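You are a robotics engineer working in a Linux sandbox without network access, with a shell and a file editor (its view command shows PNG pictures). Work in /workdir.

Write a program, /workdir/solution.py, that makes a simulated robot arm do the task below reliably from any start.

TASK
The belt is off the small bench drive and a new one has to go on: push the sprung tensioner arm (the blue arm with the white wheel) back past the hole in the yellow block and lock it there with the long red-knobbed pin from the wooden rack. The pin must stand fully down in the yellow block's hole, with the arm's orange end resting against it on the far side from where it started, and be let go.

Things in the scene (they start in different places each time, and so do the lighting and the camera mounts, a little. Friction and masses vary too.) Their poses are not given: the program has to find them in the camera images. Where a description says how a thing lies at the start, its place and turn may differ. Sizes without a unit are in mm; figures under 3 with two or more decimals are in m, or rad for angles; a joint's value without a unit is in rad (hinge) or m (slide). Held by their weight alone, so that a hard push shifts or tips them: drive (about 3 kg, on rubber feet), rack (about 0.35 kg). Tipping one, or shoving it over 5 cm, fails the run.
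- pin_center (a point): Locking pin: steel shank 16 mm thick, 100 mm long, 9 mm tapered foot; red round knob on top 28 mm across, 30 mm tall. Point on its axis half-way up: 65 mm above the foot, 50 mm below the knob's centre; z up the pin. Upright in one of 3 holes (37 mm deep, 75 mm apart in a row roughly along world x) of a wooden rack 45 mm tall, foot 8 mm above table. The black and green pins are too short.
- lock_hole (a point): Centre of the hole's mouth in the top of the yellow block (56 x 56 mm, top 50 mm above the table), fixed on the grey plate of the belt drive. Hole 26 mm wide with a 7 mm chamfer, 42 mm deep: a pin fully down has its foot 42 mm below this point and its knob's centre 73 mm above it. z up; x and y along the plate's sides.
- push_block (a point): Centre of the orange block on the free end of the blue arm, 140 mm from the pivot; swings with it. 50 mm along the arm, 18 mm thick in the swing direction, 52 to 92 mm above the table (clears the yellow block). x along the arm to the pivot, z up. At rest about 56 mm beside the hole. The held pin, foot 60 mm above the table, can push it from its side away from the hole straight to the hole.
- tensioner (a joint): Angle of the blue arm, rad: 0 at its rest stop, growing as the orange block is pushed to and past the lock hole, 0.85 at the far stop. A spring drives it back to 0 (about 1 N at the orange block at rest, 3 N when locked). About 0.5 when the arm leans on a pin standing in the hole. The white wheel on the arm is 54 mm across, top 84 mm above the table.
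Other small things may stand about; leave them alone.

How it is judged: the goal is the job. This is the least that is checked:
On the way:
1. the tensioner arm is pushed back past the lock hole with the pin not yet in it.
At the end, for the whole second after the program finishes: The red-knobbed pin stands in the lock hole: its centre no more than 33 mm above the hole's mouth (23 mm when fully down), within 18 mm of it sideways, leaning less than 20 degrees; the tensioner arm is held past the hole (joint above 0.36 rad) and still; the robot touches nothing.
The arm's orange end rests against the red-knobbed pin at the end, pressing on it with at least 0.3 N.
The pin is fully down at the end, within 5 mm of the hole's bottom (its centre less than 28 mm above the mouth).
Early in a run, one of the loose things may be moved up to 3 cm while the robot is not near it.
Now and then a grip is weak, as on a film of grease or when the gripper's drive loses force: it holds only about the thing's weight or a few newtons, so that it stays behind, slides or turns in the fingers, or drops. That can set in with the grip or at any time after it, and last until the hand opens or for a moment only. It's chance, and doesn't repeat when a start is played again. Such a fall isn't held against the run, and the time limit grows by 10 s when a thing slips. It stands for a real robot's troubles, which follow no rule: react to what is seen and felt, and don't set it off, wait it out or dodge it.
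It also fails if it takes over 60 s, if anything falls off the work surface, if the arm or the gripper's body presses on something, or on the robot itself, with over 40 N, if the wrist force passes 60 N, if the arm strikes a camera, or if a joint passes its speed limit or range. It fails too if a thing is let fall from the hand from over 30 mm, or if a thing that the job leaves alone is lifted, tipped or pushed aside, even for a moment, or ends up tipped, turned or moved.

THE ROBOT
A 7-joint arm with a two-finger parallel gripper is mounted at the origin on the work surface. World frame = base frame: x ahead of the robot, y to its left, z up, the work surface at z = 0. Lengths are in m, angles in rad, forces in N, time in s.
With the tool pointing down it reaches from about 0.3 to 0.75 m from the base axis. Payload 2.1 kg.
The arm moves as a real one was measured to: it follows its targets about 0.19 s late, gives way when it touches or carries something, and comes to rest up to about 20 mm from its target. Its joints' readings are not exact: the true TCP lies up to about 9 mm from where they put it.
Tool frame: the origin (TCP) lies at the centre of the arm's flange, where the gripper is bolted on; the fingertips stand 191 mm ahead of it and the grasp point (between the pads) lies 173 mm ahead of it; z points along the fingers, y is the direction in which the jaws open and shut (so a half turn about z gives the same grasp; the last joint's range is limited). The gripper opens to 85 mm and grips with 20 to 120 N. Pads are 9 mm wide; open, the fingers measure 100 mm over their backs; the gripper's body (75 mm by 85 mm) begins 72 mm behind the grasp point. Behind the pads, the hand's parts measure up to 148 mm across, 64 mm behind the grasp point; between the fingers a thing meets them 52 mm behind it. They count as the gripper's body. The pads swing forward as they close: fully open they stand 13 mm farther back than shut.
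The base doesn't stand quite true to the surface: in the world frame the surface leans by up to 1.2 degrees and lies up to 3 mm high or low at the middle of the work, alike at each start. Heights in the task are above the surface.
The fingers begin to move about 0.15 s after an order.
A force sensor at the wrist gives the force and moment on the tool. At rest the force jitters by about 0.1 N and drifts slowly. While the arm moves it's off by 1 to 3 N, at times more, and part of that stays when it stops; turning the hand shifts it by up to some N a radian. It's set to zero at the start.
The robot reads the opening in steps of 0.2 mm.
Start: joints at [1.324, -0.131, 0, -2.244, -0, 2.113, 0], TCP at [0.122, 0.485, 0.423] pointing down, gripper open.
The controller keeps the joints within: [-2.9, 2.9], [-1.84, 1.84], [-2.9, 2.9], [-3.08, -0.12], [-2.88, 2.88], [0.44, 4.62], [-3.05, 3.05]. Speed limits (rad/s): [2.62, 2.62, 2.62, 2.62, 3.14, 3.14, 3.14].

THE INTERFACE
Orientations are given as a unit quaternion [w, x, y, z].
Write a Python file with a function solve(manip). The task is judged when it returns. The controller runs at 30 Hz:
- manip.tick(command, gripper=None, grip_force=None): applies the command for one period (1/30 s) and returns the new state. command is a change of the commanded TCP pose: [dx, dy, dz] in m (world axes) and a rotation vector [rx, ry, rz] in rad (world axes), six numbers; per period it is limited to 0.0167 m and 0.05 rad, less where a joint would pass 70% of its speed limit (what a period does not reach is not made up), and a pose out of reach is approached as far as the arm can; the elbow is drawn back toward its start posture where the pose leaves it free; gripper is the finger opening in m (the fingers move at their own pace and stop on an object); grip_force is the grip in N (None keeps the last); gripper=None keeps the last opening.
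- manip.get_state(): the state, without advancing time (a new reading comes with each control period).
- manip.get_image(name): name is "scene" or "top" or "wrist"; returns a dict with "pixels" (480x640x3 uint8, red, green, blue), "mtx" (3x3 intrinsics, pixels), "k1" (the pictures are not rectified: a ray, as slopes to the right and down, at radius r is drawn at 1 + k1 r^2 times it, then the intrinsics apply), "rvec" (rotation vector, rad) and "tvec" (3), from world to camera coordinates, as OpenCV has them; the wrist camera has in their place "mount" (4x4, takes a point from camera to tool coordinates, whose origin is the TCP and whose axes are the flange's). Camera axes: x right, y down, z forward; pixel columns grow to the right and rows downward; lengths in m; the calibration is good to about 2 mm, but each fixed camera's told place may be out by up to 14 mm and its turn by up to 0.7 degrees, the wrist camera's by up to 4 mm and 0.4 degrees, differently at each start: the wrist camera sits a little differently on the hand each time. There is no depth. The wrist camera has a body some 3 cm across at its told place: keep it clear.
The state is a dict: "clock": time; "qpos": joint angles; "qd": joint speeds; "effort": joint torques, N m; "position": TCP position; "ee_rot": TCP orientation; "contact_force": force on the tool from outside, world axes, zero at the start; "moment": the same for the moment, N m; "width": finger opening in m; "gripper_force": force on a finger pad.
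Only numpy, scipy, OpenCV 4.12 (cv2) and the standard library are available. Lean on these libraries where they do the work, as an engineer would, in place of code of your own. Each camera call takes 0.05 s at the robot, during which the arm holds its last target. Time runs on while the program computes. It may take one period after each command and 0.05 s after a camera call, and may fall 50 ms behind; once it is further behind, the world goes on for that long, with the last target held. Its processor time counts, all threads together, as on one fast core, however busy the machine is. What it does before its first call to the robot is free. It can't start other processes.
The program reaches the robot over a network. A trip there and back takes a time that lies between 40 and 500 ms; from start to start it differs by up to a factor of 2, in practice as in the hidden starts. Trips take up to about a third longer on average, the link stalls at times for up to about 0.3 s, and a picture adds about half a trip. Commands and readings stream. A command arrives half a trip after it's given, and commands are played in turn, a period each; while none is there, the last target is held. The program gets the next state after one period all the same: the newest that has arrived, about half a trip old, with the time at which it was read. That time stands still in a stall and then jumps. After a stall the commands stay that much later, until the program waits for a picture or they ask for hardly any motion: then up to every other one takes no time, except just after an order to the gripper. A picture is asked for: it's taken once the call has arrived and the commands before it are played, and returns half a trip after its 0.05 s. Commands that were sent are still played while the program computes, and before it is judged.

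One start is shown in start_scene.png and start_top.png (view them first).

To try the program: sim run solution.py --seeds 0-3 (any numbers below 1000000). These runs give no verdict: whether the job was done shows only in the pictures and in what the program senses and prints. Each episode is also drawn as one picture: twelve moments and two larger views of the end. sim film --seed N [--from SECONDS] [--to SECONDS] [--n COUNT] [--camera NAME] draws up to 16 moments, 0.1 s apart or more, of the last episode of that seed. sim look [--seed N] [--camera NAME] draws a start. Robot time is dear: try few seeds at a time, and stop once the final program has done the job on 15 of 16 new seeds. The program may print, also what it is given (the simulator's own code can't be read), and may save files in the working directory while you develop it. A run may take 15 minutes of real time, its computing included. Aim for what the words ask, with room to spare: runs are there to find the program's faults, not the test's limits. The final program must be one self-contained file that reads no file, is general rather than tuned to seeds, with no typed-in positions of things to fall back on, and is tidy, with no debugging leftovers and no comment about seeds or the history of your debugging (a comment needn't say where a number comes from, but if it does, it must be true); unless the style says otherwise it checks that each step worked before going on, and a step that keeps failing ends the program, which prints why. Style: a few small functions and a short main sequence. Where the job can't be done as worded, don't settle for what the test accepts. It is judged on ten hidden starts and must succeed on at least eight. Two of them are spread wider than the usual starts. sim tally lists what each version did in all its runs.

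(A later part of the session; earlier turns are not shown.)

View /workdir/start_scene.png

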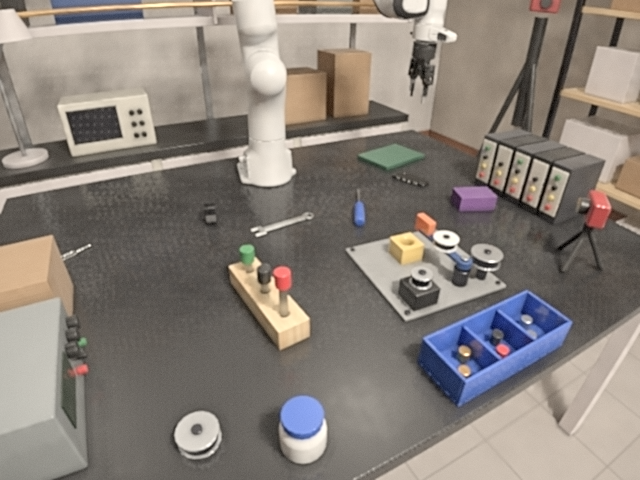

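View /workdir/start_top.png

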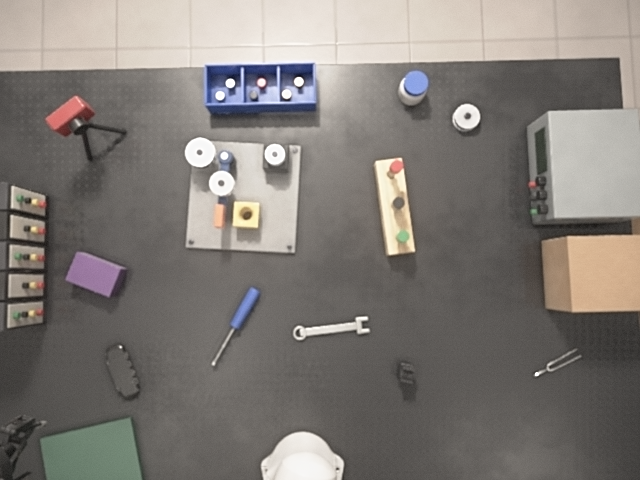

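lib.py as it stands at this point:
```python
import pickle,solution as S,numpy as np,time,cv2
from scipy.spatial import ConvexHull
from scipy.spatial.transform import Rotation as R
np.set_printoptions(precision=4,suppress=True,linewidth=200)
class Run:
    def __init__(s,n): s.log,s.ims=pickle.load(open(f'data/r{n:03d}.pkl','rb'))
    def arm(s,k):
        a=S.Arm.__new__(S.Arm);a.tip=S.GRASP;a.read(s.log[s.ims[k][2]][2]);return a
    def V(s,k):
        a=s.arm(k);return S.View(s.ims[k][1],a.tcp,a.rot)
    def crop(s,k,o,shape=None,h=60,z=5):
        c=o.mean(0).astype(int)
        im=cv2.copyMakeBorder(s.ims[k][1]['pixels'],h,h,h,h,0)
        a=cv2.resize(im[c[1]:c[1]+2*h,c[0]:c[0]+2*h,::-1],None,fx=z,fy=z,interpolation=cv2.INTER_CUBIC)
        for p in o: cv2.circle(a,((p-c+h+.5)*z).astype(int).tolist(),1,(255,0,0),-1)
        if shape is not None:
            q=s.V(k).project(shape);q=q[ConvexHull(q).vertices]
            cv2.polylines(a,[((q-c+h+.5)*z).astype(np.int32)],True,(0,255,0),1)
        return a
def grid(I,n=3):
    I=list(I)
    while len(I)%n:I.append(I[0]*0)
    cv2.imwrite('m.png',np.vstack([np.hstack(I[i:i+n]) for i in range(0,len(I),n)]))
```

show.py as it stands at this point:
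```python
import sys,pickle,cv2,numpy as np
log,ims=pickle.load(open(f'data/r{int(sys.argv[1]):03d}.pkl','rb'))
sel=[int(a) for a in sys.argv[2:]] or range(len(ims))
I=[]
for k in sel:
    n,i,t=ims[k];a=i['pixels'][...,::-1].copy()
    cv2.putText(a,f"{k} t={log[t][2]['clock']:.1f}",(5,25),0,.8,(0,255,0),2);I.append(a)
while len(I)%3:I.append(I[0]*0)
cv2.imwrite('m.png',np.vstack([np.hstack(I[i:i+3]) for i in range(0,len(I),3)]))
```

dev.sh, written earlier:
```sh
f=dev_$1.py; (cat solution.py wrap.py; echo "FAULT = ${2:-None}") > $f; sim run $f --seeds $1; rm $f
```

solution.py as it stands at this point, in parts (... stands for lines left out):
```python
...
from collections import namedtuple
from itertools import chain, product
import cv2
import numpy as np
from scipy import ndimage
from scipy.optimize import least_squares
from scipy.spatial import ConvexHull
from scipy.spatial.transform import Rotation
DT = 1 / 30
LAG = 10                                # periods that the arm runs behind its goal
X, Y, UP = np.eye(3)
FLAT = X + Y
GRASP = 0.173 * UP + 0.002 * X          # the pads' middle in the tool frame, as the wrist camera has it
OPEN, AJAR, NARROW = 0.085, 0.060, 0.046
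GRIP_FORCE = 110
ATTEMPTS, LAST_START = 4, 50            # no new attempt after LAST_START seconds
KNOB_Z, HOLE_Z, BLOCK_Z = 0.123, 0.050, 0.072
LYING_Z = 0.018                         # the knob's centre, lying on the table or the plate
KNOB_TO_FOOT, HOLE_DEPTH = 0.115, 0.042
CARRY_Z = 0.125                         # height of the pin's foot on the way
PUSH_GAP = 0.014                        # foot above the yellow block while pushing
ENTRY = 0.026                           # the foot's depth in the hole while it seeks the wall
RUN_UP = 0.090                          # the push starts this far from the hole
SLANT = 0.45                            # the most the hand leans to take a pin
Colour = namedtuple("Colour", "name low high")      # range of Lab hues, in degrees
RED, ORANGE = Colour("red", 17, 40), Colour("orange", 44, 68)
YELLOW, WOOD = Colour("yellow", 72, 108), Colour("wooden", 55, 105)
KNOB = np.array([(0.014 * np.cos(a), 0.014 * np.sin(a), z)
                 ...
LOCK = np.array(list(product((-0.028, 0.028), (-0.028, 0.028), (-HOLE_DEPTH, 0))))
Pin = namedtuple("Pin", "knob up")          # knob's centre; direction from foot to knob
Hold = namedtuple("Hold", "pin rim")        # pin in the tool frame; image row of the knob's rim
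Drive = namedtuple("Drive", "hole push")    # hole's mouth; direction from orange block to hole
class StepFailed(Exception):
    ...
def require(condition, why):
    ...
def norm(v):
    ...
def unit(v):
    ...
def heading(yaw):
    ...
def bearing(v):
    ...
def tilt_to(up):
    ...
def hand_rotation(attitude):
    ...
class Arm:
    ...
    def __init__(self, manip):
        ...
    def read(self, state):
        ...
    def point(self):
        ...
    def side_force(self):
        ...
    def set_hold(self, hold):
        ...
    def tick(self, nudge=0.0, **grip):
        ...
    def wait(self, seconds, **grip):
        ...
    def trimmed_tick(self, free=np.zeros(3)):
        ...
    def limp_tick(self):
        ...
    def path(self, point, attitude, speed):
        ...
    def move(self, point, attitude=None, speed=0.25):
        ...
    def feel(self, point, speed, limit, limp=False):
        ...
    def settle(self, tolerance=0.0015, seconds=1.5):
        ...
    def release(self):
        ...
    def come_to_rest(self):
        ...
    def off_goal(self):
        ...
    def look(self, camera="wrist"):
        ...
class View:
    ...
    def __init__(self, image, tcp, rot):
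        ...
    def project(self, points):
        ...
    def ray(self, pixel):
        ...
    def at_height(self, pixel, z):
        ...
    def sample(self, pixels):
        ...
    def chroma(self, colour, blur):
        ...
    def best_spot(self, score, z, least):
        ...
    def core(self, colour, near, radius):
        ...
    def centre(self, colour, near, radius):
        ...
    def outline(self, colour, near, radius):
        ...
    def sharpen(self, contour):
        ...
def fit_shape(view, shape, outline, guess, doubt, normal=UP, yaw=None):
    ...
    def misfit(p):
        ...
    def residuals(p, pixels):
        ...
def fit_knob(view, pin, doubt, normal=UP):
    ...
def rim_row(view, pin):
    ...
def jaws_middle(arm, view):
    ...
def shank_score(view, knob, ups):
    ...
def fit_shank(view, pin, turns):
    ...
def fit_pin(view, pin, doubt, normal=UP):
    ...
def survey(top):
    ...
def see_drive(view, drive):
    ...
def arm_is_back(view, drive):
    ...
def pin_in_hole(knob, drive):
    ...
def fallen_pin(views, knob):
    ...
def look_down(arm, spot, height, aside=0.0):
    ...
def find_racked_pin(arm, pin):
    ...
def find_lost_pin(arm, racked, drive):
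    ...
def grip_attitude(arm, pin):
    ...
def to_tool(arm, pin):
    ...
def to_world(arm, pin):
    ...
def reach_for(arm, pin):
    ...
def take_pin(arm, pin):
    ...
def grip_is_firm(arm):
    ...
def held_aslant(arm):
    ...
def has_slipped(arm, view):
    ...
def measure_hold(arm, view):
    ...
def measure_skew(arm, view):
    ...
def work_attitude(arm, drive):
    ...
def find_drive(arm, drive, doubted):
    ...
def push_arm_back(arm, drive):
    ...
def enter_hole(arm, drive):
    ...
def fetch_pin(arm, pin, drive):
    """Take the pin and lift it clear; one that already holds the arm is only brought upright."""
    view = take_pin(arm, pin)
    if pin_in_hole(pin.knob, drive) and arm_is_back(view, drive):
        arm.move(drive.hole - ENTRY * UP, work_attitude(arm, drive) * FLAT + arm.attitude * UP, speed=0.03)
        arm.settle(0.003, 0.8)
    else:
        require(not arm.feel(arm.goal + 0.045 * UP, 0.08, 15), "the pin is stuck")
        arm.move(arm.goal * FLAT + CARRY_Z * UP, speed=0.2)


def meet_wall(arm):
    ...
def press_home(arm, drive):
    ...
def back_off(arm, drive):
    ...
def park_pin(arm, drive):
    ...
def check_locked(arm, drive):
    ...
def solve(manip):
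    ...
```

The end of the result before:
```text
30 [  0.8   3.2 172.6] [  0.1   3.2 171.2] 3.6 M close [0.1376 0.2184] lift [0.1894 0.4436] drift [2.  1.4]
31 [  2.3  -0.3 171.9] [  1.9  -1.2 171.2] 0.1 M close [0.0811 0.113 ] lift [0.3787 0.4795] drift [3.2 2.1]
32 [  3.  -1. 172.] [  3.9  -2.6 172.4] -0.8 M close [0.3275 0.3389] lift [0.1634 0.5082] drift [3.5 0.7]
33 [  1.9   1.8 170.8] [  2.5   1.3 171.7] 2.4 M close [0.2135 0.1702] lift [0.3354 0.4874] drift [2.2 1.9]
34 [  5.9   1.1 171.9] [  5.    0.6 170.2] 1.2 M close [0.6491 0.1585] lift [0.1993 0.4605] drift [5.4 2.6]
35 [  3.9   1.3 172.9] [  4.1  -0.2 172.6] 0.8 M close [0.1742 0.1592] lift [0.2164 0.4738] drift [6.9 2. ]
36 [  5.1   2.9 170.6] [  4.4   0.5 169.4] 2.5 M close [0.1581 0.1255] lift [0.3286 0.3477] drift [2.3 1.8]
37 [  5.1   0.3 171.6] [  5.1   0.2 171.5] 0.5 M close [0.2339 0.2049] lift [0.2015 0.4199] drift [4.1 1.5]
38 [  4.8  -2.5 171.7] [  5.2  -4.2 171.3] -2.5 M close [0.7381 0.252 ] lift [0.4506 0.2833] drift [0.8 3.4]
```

```bash
cd /workdir && python3 - <<'E'
from lib import *
for n in list(range(7,12))+[13,19,24,28]+list(range(30,39)):
    r=Run(n)
    ks=[k for k,i in enumerate(r.ims) if i[0]=='wrist' and i[2]<len(r.log)]
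    g=[k for k in ks if r.log[r.ims[k][2]][2]['width']<.035][0]
    i=r.ims[g][2];L=r.log[i:i+60]
    P=np.array([s['position']+R.from_quat(s['ee_rot'],scalar_first=True).apply([0,0,.288]) for c,k,s in L]);M=np.array([s['moment'] for c,k,s in L])
    rad=S.unit(P[0]*S.FLAT);tan=np.cross(S.UP,rad);F=np.cross(M,[0,0,-1/.288])
    js=[np.argmax(P[:,2]-P[0,2]>h) for h in(.003,.01,.02,.035)]
    print(n,round(S.norm(P[0]),2),'rad',((P[js]-P[0])@rad*1e3).round(1),'F',(F[js]@rad).round(1),'tan',((P[js]-P[0])@tan*1e3).round(1),'F',(F[js]@tan).round(1))
E
```

```text
7 0.61 rad [1.7 2.5 2.1 2.6] F [-0.7 -1.1 -0.6  0.4] tan [ 0.4 -0.1  0.1  0.5] F [-0.9 -0.6 -0.7 -0.3]
8 0.47 rad [0.6 0.6 0.5 3.1] F [-1.2 -1.  -1.2 -0. ] tan [0.2 0.2 0.1 0.4] F [ 0.2 -0.3 -0.6 -0.1]
9 0.61 rad [1.9 2.2 2.  3.1] F [-1.2 -1.3 -1.1  0.1] tan [-0.2 -0.4 -0.5  0.5] F [-0.2 -0.4 -0.6  0.1]
10 0.71 rad [4.  4.  4.2 6.8] F [-1.9 -1.9 -1.9 -0. ] tan [-1.8 -1.8 -1.9 -1.6] F [0.  0.  0.  0.1]
11 0.55 rad [1.6 1.4 1.2 1.9] F [-1.1 -0.7 -0.5  0. ] tan [-1.4 -1.6 -1.6 -1.5] F [0.5 0.2 0.1 0.1]
13 0.53 rad [1.1 0.8 0.4 1.9] F [-1.7 -1.2 -0.9 -0. ] tan [-0.1 -0.3 -0.3  0.6] F [-0.2 -0.3 -0.4  0.1]
19 0.51 rad [0.9 0.8 0.7 1.7] F [-1.8 -1.4 -1.  -0.4] tan [-0.1 -0.1 -0.4 -1.1] F [ 0.2 -0.1 -0.3 -0.1]
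24 0.73 rad [2.7 4.8 5.3 7.7] F [-1.8 -1.7 -1.8 -0. ] tan [-0.2 -0.7 -1.  -0.2] F [-0.1 -0.1 -0.1  0.1]
28 0.55 rad [1.8 2.7 2.7 4.2] F [-1.1 -1.2 -1.2 -0. ] tan [-1.5 -2.5 -2.7 -2. ] F [ 0.5  0.4 -0.   0.1]
30 0.55 rad [1.3 1.2 1.1 3.1] F [-1.5 -1.4 -1.5  0. ] tan [-0.2 -0.2 -0.4  0.3] F [-0.1 -0.3 -0.5  0.1]
31 0.66 rad [1.3 1.4 1.3 4.3] F [-1.9 -1.9 -1.8 -0. ] tan [ 0.2 -0.1 -0.3 -0.2] F [ 0.  -0.1 -0.1  0. ]
32 0.46 rad [1.3 1.1 1.  3.2] F [-1.3 -1.2 -1.2 -0.2] tan [0.3 0.4 0.4 1.6] F [-0.6 -0.8 -1.4 -0.2]
33 0.57 rad [1.2 1.2 1.1 3.7] F [-1.8 -1.7 -1.7 -0. ] tan [-0.2 -0.2 -0.4 -0.1] F [-0.  -0.1 -0.3  0.1]
34 0.7 rad [3.6 4.7 4.8 6. ] F [-1.6 -1.5 -1.4 -0.1] tan [-0.4 -0.8 -0.9  0.2] F [-0.2 -0.2 -0.3  0.1]
35 0.46 rad [1.9 2.8 4.7 6.3] F [-0.6 -0.4 -0.2 -0. ] tan [0.4 1.3 2.2 2.9] F [ 0.5  0.1 -0.   0.4]
36 0.58 rad [1.7 2.4 2.1 3. ] F [-1.4 -1.3 -0.9 -0.1] tan [-0.2 -0.4 -0.6 -0.4] F [ 0.2  0.  -0.2  0.1]
37 0.65 rad [2.  2.8 2.8 4.8] F [-1.4 -1.4 -1.4  0.2] tan [0.2 0.2 0.  0.3] F [-0.  -0.1 -0.2  0.1]
38 0.54 rad [2.  2.4 2.3 2.7] F [-1.5 -1.3 -0.9 -0.5] tan [-1.7 -2.3 -2.2 -1.5] F [0.3 0.2 0.  0.1]
```

```bash
cd /workdir && python3 - <<'E'
s=open('solution.py').read()
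def rep(a,b):
    global s
    assert s.count(a)==1,a
    s=s.replace(a,b)
rep("""        require(not arm.feel(arm.goal + 0.045 * UP""","""        arm.trim = arm.trim - 0.004 * unit(arm.goal * FLAT)     # a rising hand creeps outward
        require(not arm.feel(arm.goal + 0.045 * UP""")
open('solution.py','w').write(s)
E
bash dev.sh 105 > o1 2>&1 & bash dev.sh 107 "('find_drive',25,0.05,14)" > o2 2>&1 & bash dev.sh 108 "('push_arm_back',85,0.034,6)" > o3 2>&1 &  wait; cat o1 o2 o3; sim tally | tail -4
```

```text
seed 105: ran (42.14 s, 0.19 s of it while the program computed)
  peaks (forces smoothed over 0.04 s; joint_speed as a share of its limit): {'wrist_N': 5.81, 'joint_speed': 0.42}
  printed:
      4.2 find_racked_pin tip [ 0.4525 -0.343   0.2171] w 0.0855 Pin(knob=array([ 0.3982, -0.369 ,  0.123 ]), up=array([0., 0., 1.])) 
    Attempt 1 failed at 9.0 s: the fingers have no firm hold on the knob.
          release: side force [-0.3  0.4  0. ] spring mm [ 0.  -0.1 -0.1]
     13.8 find_lost_pin tip [ 0.4475 -0.4383  0.2355] w 0.0850 Pin(knob=array([ 0.3934, -0.3678,  0.123 ]), up=array([0., 0., 1.])) 
     20.5 take_pin tip [ 0.4014 -0.3646  0.0033] w 0.0251  (array([ 0.0001, -0.0027, -0.0014]), array([ 0.0048,  0.    , -1.    ]), 351.6)
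     27.0 find_drive tip [0.5757 0.265  0.1159] w 0.0251 Drive(hole=array([0.5855, 0.1744, 0.0504]), push=array([ 0.2373, -0.9714, -0.    ])) 
     31.1 push_arm_back tip [0.5813 0.1892 0.0639] w 0.0251  
     34.3 enter_hole tip [0.5837 0.176  0.0236] w 0.0251  
     36.7 meet_wall tip [0.5797 0.1856 0.0181] w 0.0251  
     37.7   felt (0.025, 7) [0.5775 0.1853 0.01  ]
          release: side force [-0.7 -0.3 -0. ] spring mm [-0.7  0.  -0.8]
     39.3 press_home tip [0.5795 0.1853 0.1606] w 0.0850  
    FINAL knob offset mm 16.0 dz 0.5
     40.6 check_locked tip [0.6156 0.2005 0.2108] w 0.0850  
    The tensioner is locked.
    saved data/r039.pkl clock 40.65
seed 105 drawn, picture: /workdir/pics/film_42_105.png
1 run
seed 107: ran (54.52 s, 0.52 s of it while the program computed)
  peaks (forces smoothed over 0.04 s; joint_speed as a share of its limit): {'wrist_N': 15.86, 'joint_speed': 0.44}
  printed:
      5.4 find_racked_pin tip [ 0.5495 -0.3664  0.2128] w 0.0855 Pin(knob=array([ 0.5057, -0.3571,  0.123 ]), up=array([0., 0., 1.])) 
     10.5 take_pin tip [ 0.5082 -0.3563  0.0056] w 0.0254  (array([ 0.0011,  0.    , -0.0065]), array([ 0.0034,  0.    , -1.    ]), 361.1)
    INJECTED at 13.0667
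    Attempt 1 failed at 14.2 s: the pin has left the fingers.
          release: side force [0.2 0.4 0. ] spring mm [ 8.9 62.5 -1.5]
     18.7 find_lost_pin tip [ 0.6843 -0.12    0.2361] w 0.0850 Pin(knob=array([ 0.6279, -0.0602,  0.045 ]), up=array([0.6364, 0.7068, 0.309 ])) 
     27.5 take_pin tip [ 0.5605 -0.1332 -0.0007] w 0.0219  (array([0.0014, 0.0002, 0.0061]), array([ 0.7185, -0.0123, -0.6954]), 327.1)
     32.5 find_drive tip [ 0.5912 -0.0454  0.1238] w 0.0219 Drive(hole=array([0.5549, 0.0328, 0.0504]), push=array([ 0.4031, -0.9152, -0.    ])) 
     37.6 push_arm_back tip [0.5524 0.0384 0.063 ] w 0.0219  
     39.3   felt (0.04, 9) [0.5558 0.035  0.0562]
     41.7   felt (0.04, 9) [0.5455 0.0381 0.0564]
     43.5   felt (0.04, 9) [0.5494 0.0383 0.0564]
    Attempt 2 failed at 44.0 s: the pin does not enter the hole.
     46.0 back_off tip [0.5229 0.1054 0.076 ] w 0.0219  
     48.0 measure_hold tip [ 0.5864 -0.0793  0.129 ] w 0.0219  (array([0.0011, 0.0003, 0.0066]), array([ 0.7967, -0.0039, -0.6044]), 331.2)
     48.0 find_drive tip [ 0.5864 -0.0793  0.129 ] w 0.0219 Drive(hole=array([0.5541, 0.032 , 0.0501]), push=array([ 0.4033, -0.9151, -0.    ])) 
    Attempt 3 failed at 53.1 s: the pin slipped while pushing.
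    Giving up: no attempts or time left.
    saved data/r040.pkl clock 53.0583
seed 107 drawn, picture: /workdir/pics/film_41_107.png
1 run
seed 108: ran (57.2 s, 0.77 s of it while the program computed)
  peaks (forces smoothed over 0.04 s; joint_speed as a share of its limit): {'wrist_N': 9.03, 'joint_speed': 0.51}
  printed:
      4.8 find_racked_pin tip [ 0.6332 -0.376   0.2133] w 0.0855 Pin(knob=array([ 0.5886, -0.3718,  0.123 ]), up=array([0., 0., 1.])) 
     10.4 take_pin tip [ 0.59   -0.3709  0.007 ] w 0.0252  (array([ 0.001 ,  0.0017, -0.0059]), array([ 0.0053,  0.    , -1.    ]), 360.8)
     15.2 find_drive tip [0.5595 0.1167 0.1224] w 0.0252 Drive(hole=array([0.5605, 0.0089, 0.0499]), push=array([ 0.0906, -0.9959, -0.    ])) 
    INJECTED at 18.0417
    Attempt 1 failed at 18.7 s: the pin has left the fingers.
          release: side force [-0.3  0.1 -0. ] spring mm [ 0.1 -3.9  0.3]
     23.2 find_lost_pin tip [0.569  0.2577 0.2427] w 0.0850 Pin(knob=array([0.5499, 0.1982, 0.018 ]), up=array([-0.0697, -0.9962,  0.0523])) 
     33.0 take_pin tip [0.547  0.3149 0.02  ] w 0.0228  (array([-0.0022,  0.0001, -0.    ]), array([ 0.8702, -0.0812, -0.4859]), 338.5)
     41.0 measure_hold tip [ 0.5549 -0.112   0.1102] w 0.0228  (array([-0.005 ,  0.0021,  0.0027]), array([ 0.781 , -0.0563, -0.622 ]), 329.8)
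     41.0 find_drive tip [ 0.5549 -0.112   0.1102] w 0.0228 Drive(hole=array([0.5503, 0.0219, 0.05  ]), push=array([ 0.0984, -0.9951, -0.    ])) 
     46.1 push_arm_back tip [0.5491 0.0313 0.0634] w 0.0228  
     48.3 enter_hole tip [0.5487 0.0221 0.0269] w 0.0228  
     50.2 meet_wall tip [0.5512 0.0271 0.0251] w 0.0228  
     51.7   felt (0.025, 7) [0.5535 0.0295 0.0118]
          release: side force [0.9 4.2 0. ] spring mm [ 1.1  4.4 -0.4]
     53.2 press_home tip [0.5617 0.0322 0.1739] w 0.0850  
    FINAL knob offset mm 23.4 dz 1.9
     55.7 check_locked tip [0.5794 0.0717 0.2129] w 0.0850  
    The tensioner is locked.
    saved data/r041.pkl clock 55.7
seed 108 drawn, picture: /workdir/pics/film_43_108.png
1 run
version 27, dev_105.py: 1 runs, on seeds 105; peak wrist force 6 N, highest fall 0 mm, largest shift of a thing to be left alone 0 mm
version 28, dev_107.py: 1 runs, on seeds 107; peak wrist force 16 N, highest fall 78 mm, largest shift of a thing to be left alone 2 mm
version 29, dev_108.py: 1 runs, on seeds 108; peak wrist force 9 N, highest fall 25 mm, largest shift of a thing to be left alone 4 mm
The program as it stands hasn't run.
```

```bash
cd /workdir && python3 - <<'E'
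from lib import *
r=Run(40);print([(k,round(r.log[i[2]][2]['clock'],1),round(r.log[i[2]][2]['width'],3)) for k,i in enumerate(r.ims)])
E
python3 show.py 40 6 8 9 10 11 12 13 14 15
```

View /workdir/m.png

```text
[(0, 0.4, 0.085), (1, 5.4, 0.085), (2, 7.1, 0.06), (3, 9.3, 0.06), (4, 10.5, 0.025), (5, 16.7, 0.085), (6, 18.7, 0.085), (7, 22.5, 0.046), (8, 26.1, 0.046), (9, 27.5, 0.022), (10, 32.0, 0.022), (11, 32.5, 0.022), (12, 37.6, 0.022), (13, 48.0, 0.022), (14, 53.1, 0.022)]
Traceback (most recent call last):
  File "/workdir/show.py", line 6, in <module>
    n,i,t=ims[k];a=i['pixels'][...,::-1].copy()
          ~~~^^^
IndexError: list index out of range
```

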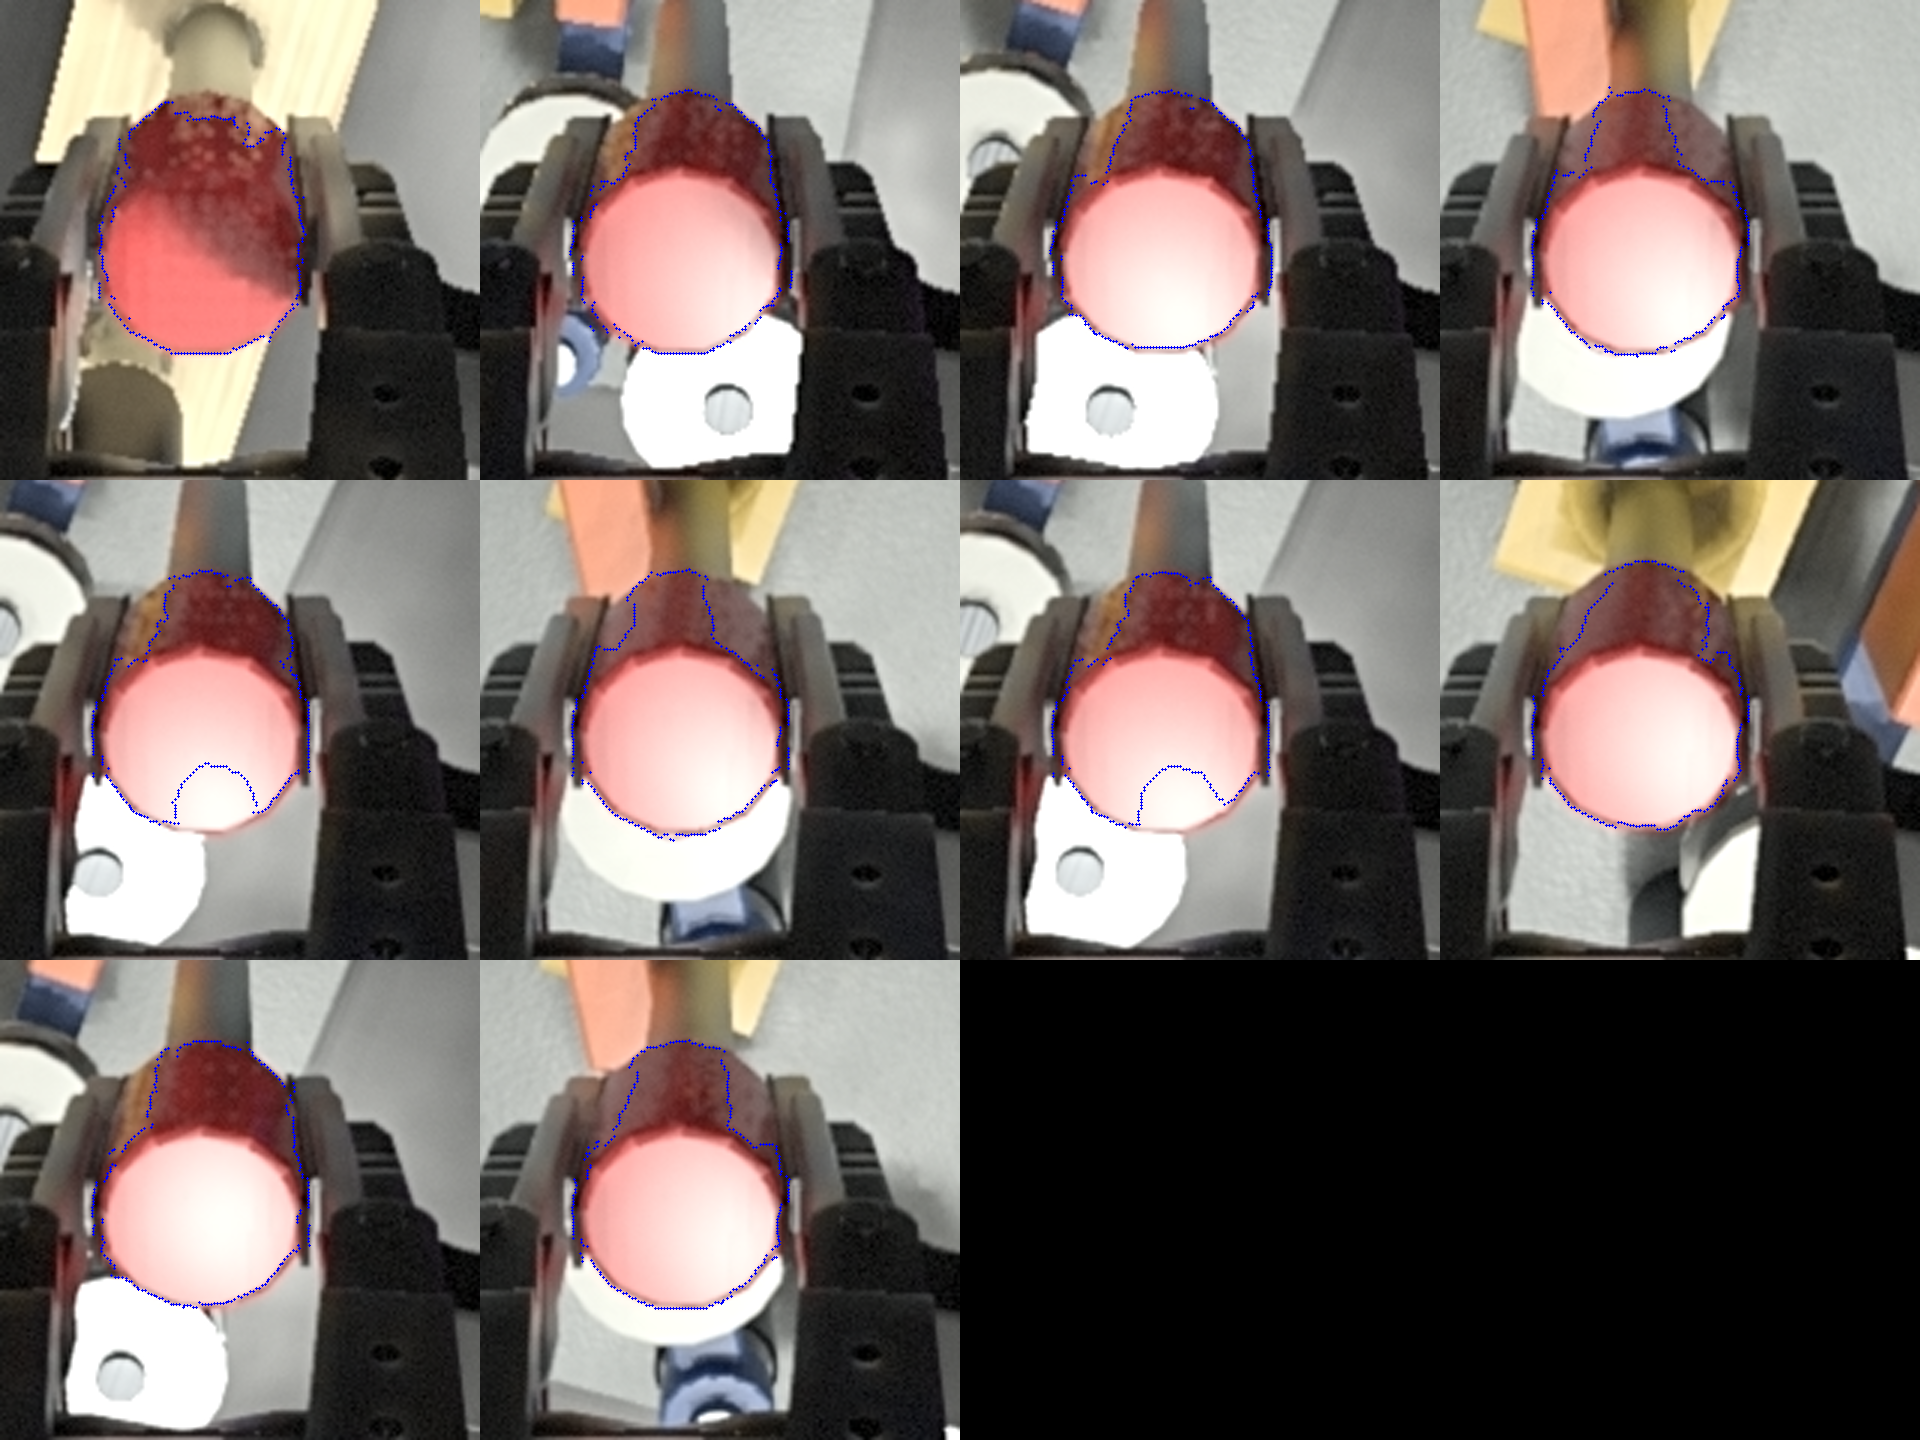

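```bash
cd /workdir && python3 show.py 40 5 6 7 8 9 11 12 13 14
```

View /workdir/m.png

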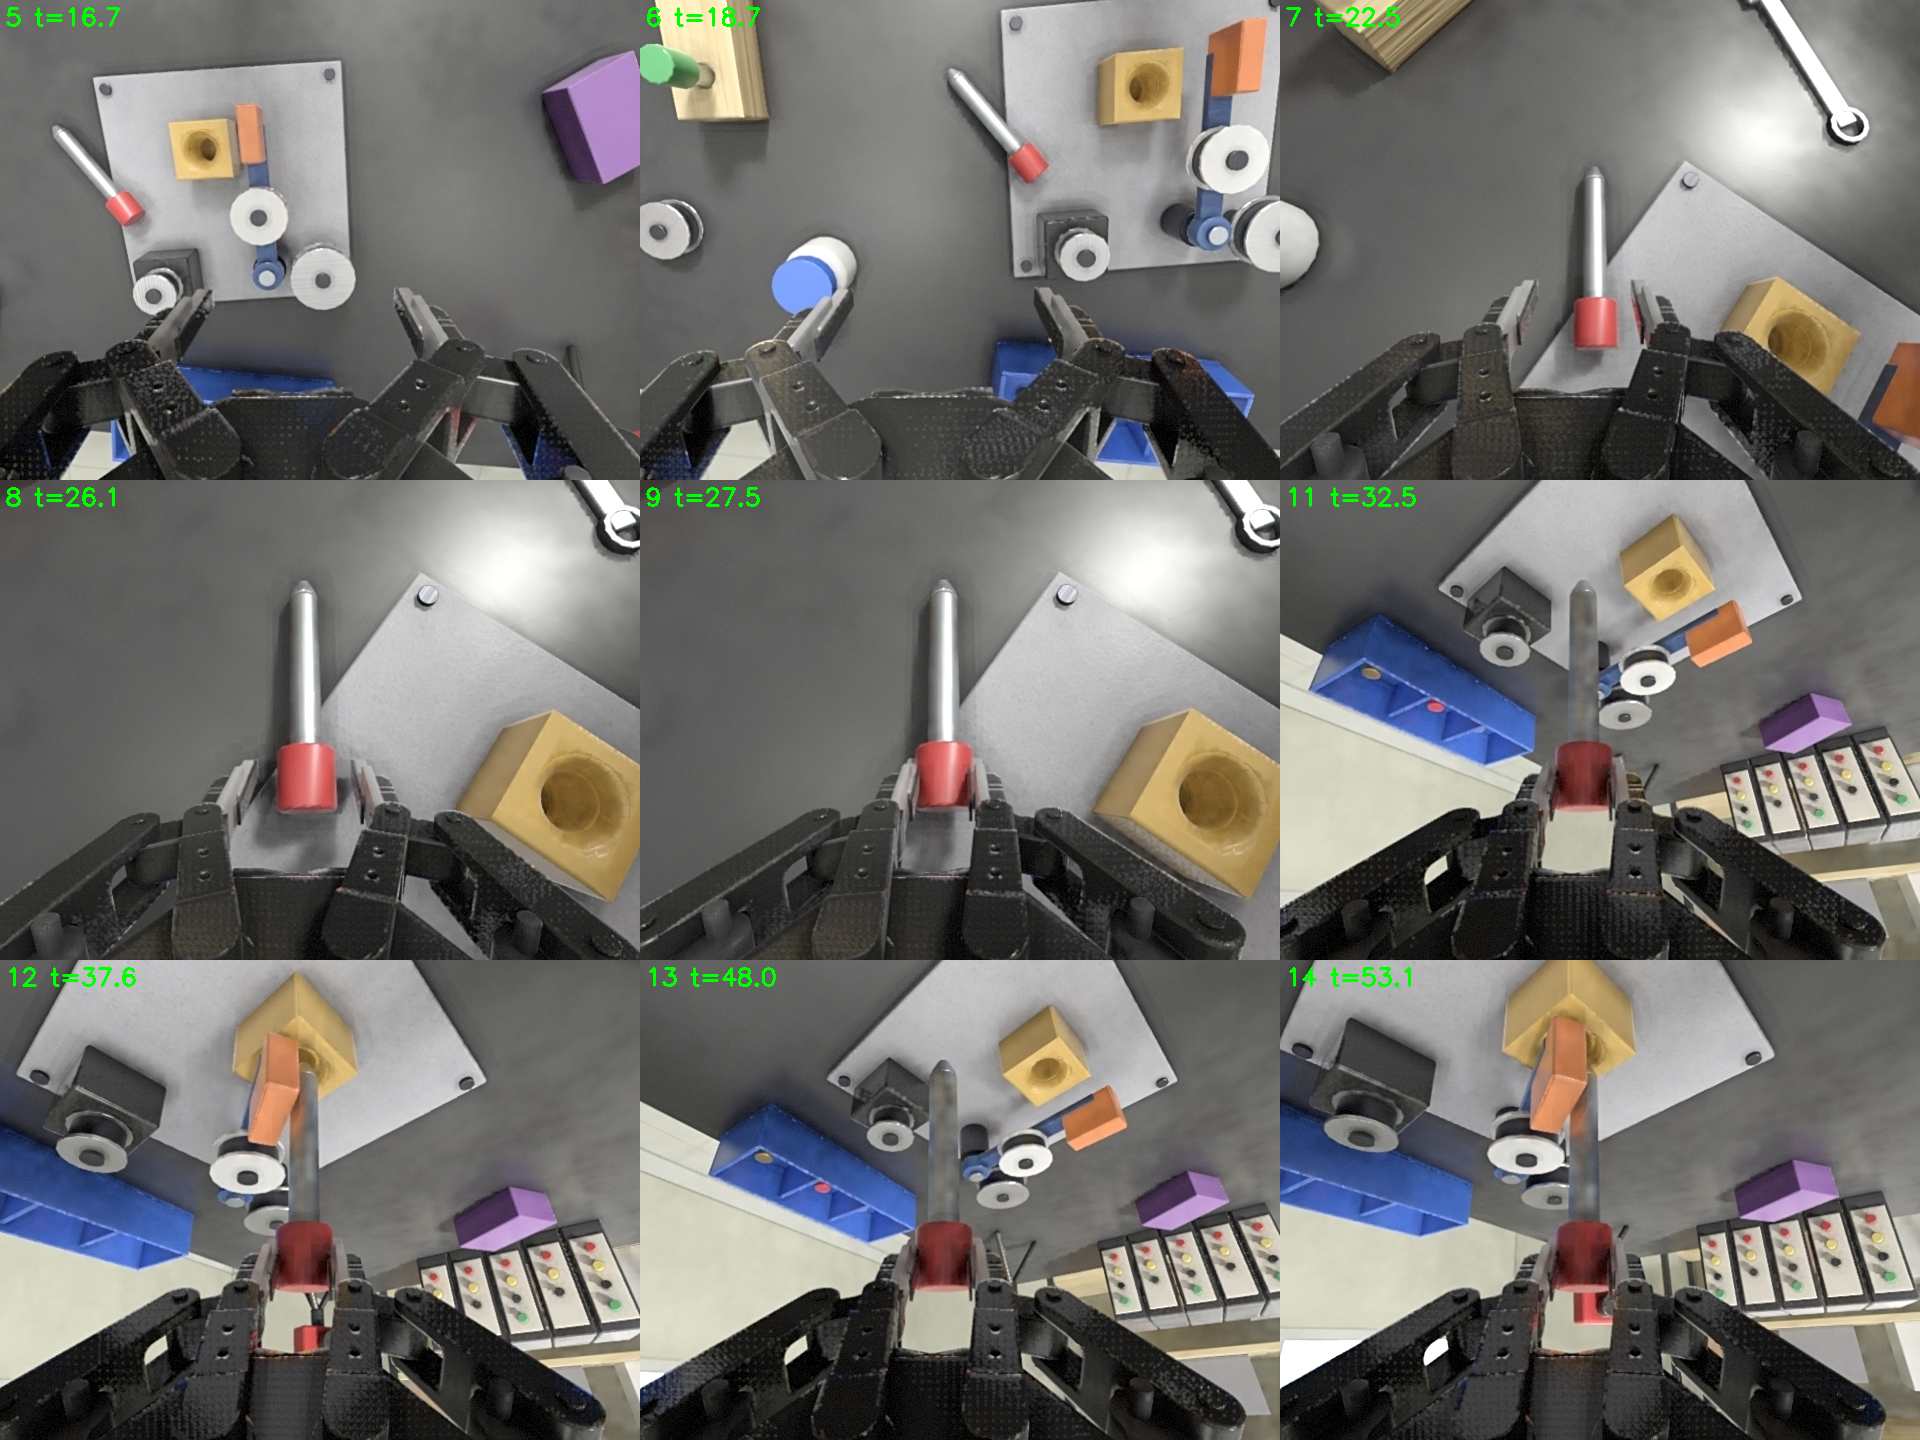

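```bash
cd /workdir && cat > t10.py <<'E'
from lib import *
for n in list(range(10,28))+[40,41]:
    r=Run(n)
    ks=[k for k,i in enumerate(r.ims) if i[0]=='wrist' and i[2]<len(r.log) and .015<r.log[i[2]][2]['width']<.035 and abs(r.arm(k).rot.apply(S.UP)[2])<.95]
    if not ks: continue
    a=r.arm(ks[0]);v=r.V(ks[0]);z=a.rot.apply(S.UP);up=S.unit(S.unit(a.rot.apply(S.X)*S.FLAT)+.052*S.UP)
    try:p=S.to_tool(a,S.fit_pin(v,S.Pin(a.point,up),.0015,z))
    except S.StepFailed as e: print(n,e);continue
    out=[]
    for k in ks:
        a=r.arm(k);a.goal=a.point;a.attitude=np.zeros(3);a.hold=S.Hold(p,0)
        try:S.measure_hold(a,r.V(k))
        except Exception as e: out.append('x');continue
        out.append(f"{k}:{np.arcsin(a.hold.pin.up[0])-np.arcsin(p.up[0]):.2f},{a.hold.pin.up[1]:.2f} {((a.tip-(p.knob-.115*p.up))*1e3).round(0)}")
    print(n,'z',S.to_world(r.arm(ks[0]),p).knob[2].round(3),p.up.round(2),*out)
E
python3 t10.py
```

```text
11 z 0.019 [ 0.73 -0.03 -0.68] 12:0.02,-0.03 [-4. -0.  1.] 13:-0.03,0.01 [ 1. -5.  5.] 14:-0.10,0.02 [ 7. -6. 11.]
18 z 0.125 [ 0.97 -0.24 -0.02] 13:-0.29,-0.32 [ 9.  8. 36.]
19 z 0.027 [ 0.88 -0.02 -0.48] 11:-0.06,-0.02 [3. 1. 6.] 12:-0.02,-0.05 [3. 2. 4.] 13:-0.06,-0.05 [3. 2. 9.] 14:-0.05,-0.04 [3. 1. 7.]
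20 z 0.021 [ 0.87  0.04 -0.49] 9:0.00,0.05 [-0. -1.  0.] 10:0.02,0.18 [ -1. -15.  -5.] 11:-0.07,0.17 [  4. -15.   6.] 12:0.30,-0.06 [-14.  13. -34.] 13:0.33,-0.02 [-16.  10. -37.] 14:0.26,-0.03 [-13.  11. -28.]
21 z 0.036 [ 0.87 -0.01 -0.49] 11:-0.26,0.10 [ 15. -13.  27.] 12:-0.30,0.04 [17. -9. 26.] 13:-0.14,0.07 [  7. -11.  16.] 14:-0.18,0.07 [ 10. -11.  21.]
22 z 0.021 [ 0.87  0.08 -0.49] 9:-0.15,0.08 [ 9. -1. 16.] 10:-0.04,0.16 [  3. -10.   4.] 11:-0.09,0.16 [  5. -10.   9.]
23 z 0.026 [ 0.87 -0.02 -0.49] 11:-0.11,-0.03 [ 6.  1. 12.] 12:-0.02,-0.04 [3. 1. 4.] 13:-0.13,-0.05 [10.  1. 13.]
24 z 0.025 [ 0.87  0.03 -0.48] 10:-0.13,0.02 [ 9.  1. 12.] 11:-0.07,-0.00 [1. 2. 5.] 12:-0.01,0.01 [1. 1. 4.] 13:-0.20,-0.00 [11.  3. 23.]
26 z 0.02 [ 0.87 -0.01 -0.49] 13:0.08,-0.01 [-5.  0. -8.]
27 z 0.023 [ 0.87  0.05 -0.49] 9:-0.06,0.04 [4. 0. 7.] 10:-0.05,0.19 [  4. -15.   3.] x 12:-0.11,0.20 [  6. -16.   9.]
40 z 0.041 [ 0.87 -0.05 -0.49] 9:-0.23,-0.00 [12. -2. 26.] 10:-0.22,-0.01 [13. -2. 23.] 11:-0.22,-0.01 [13. -2. 23.] 12:-0.29,-0.00 [19. -3. 30.] 13:-0.22,-0.00 [13. -2. 23.] x
41 z 0.029 [ 0.87 -0.08 -0.49] 12:-0.14,-0.09 [10.  1. 13.] 13:-0.12,-0.06 [ 4. -0. 15.] 14:-0.21,-0.05 [11. -1. 23.]
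```

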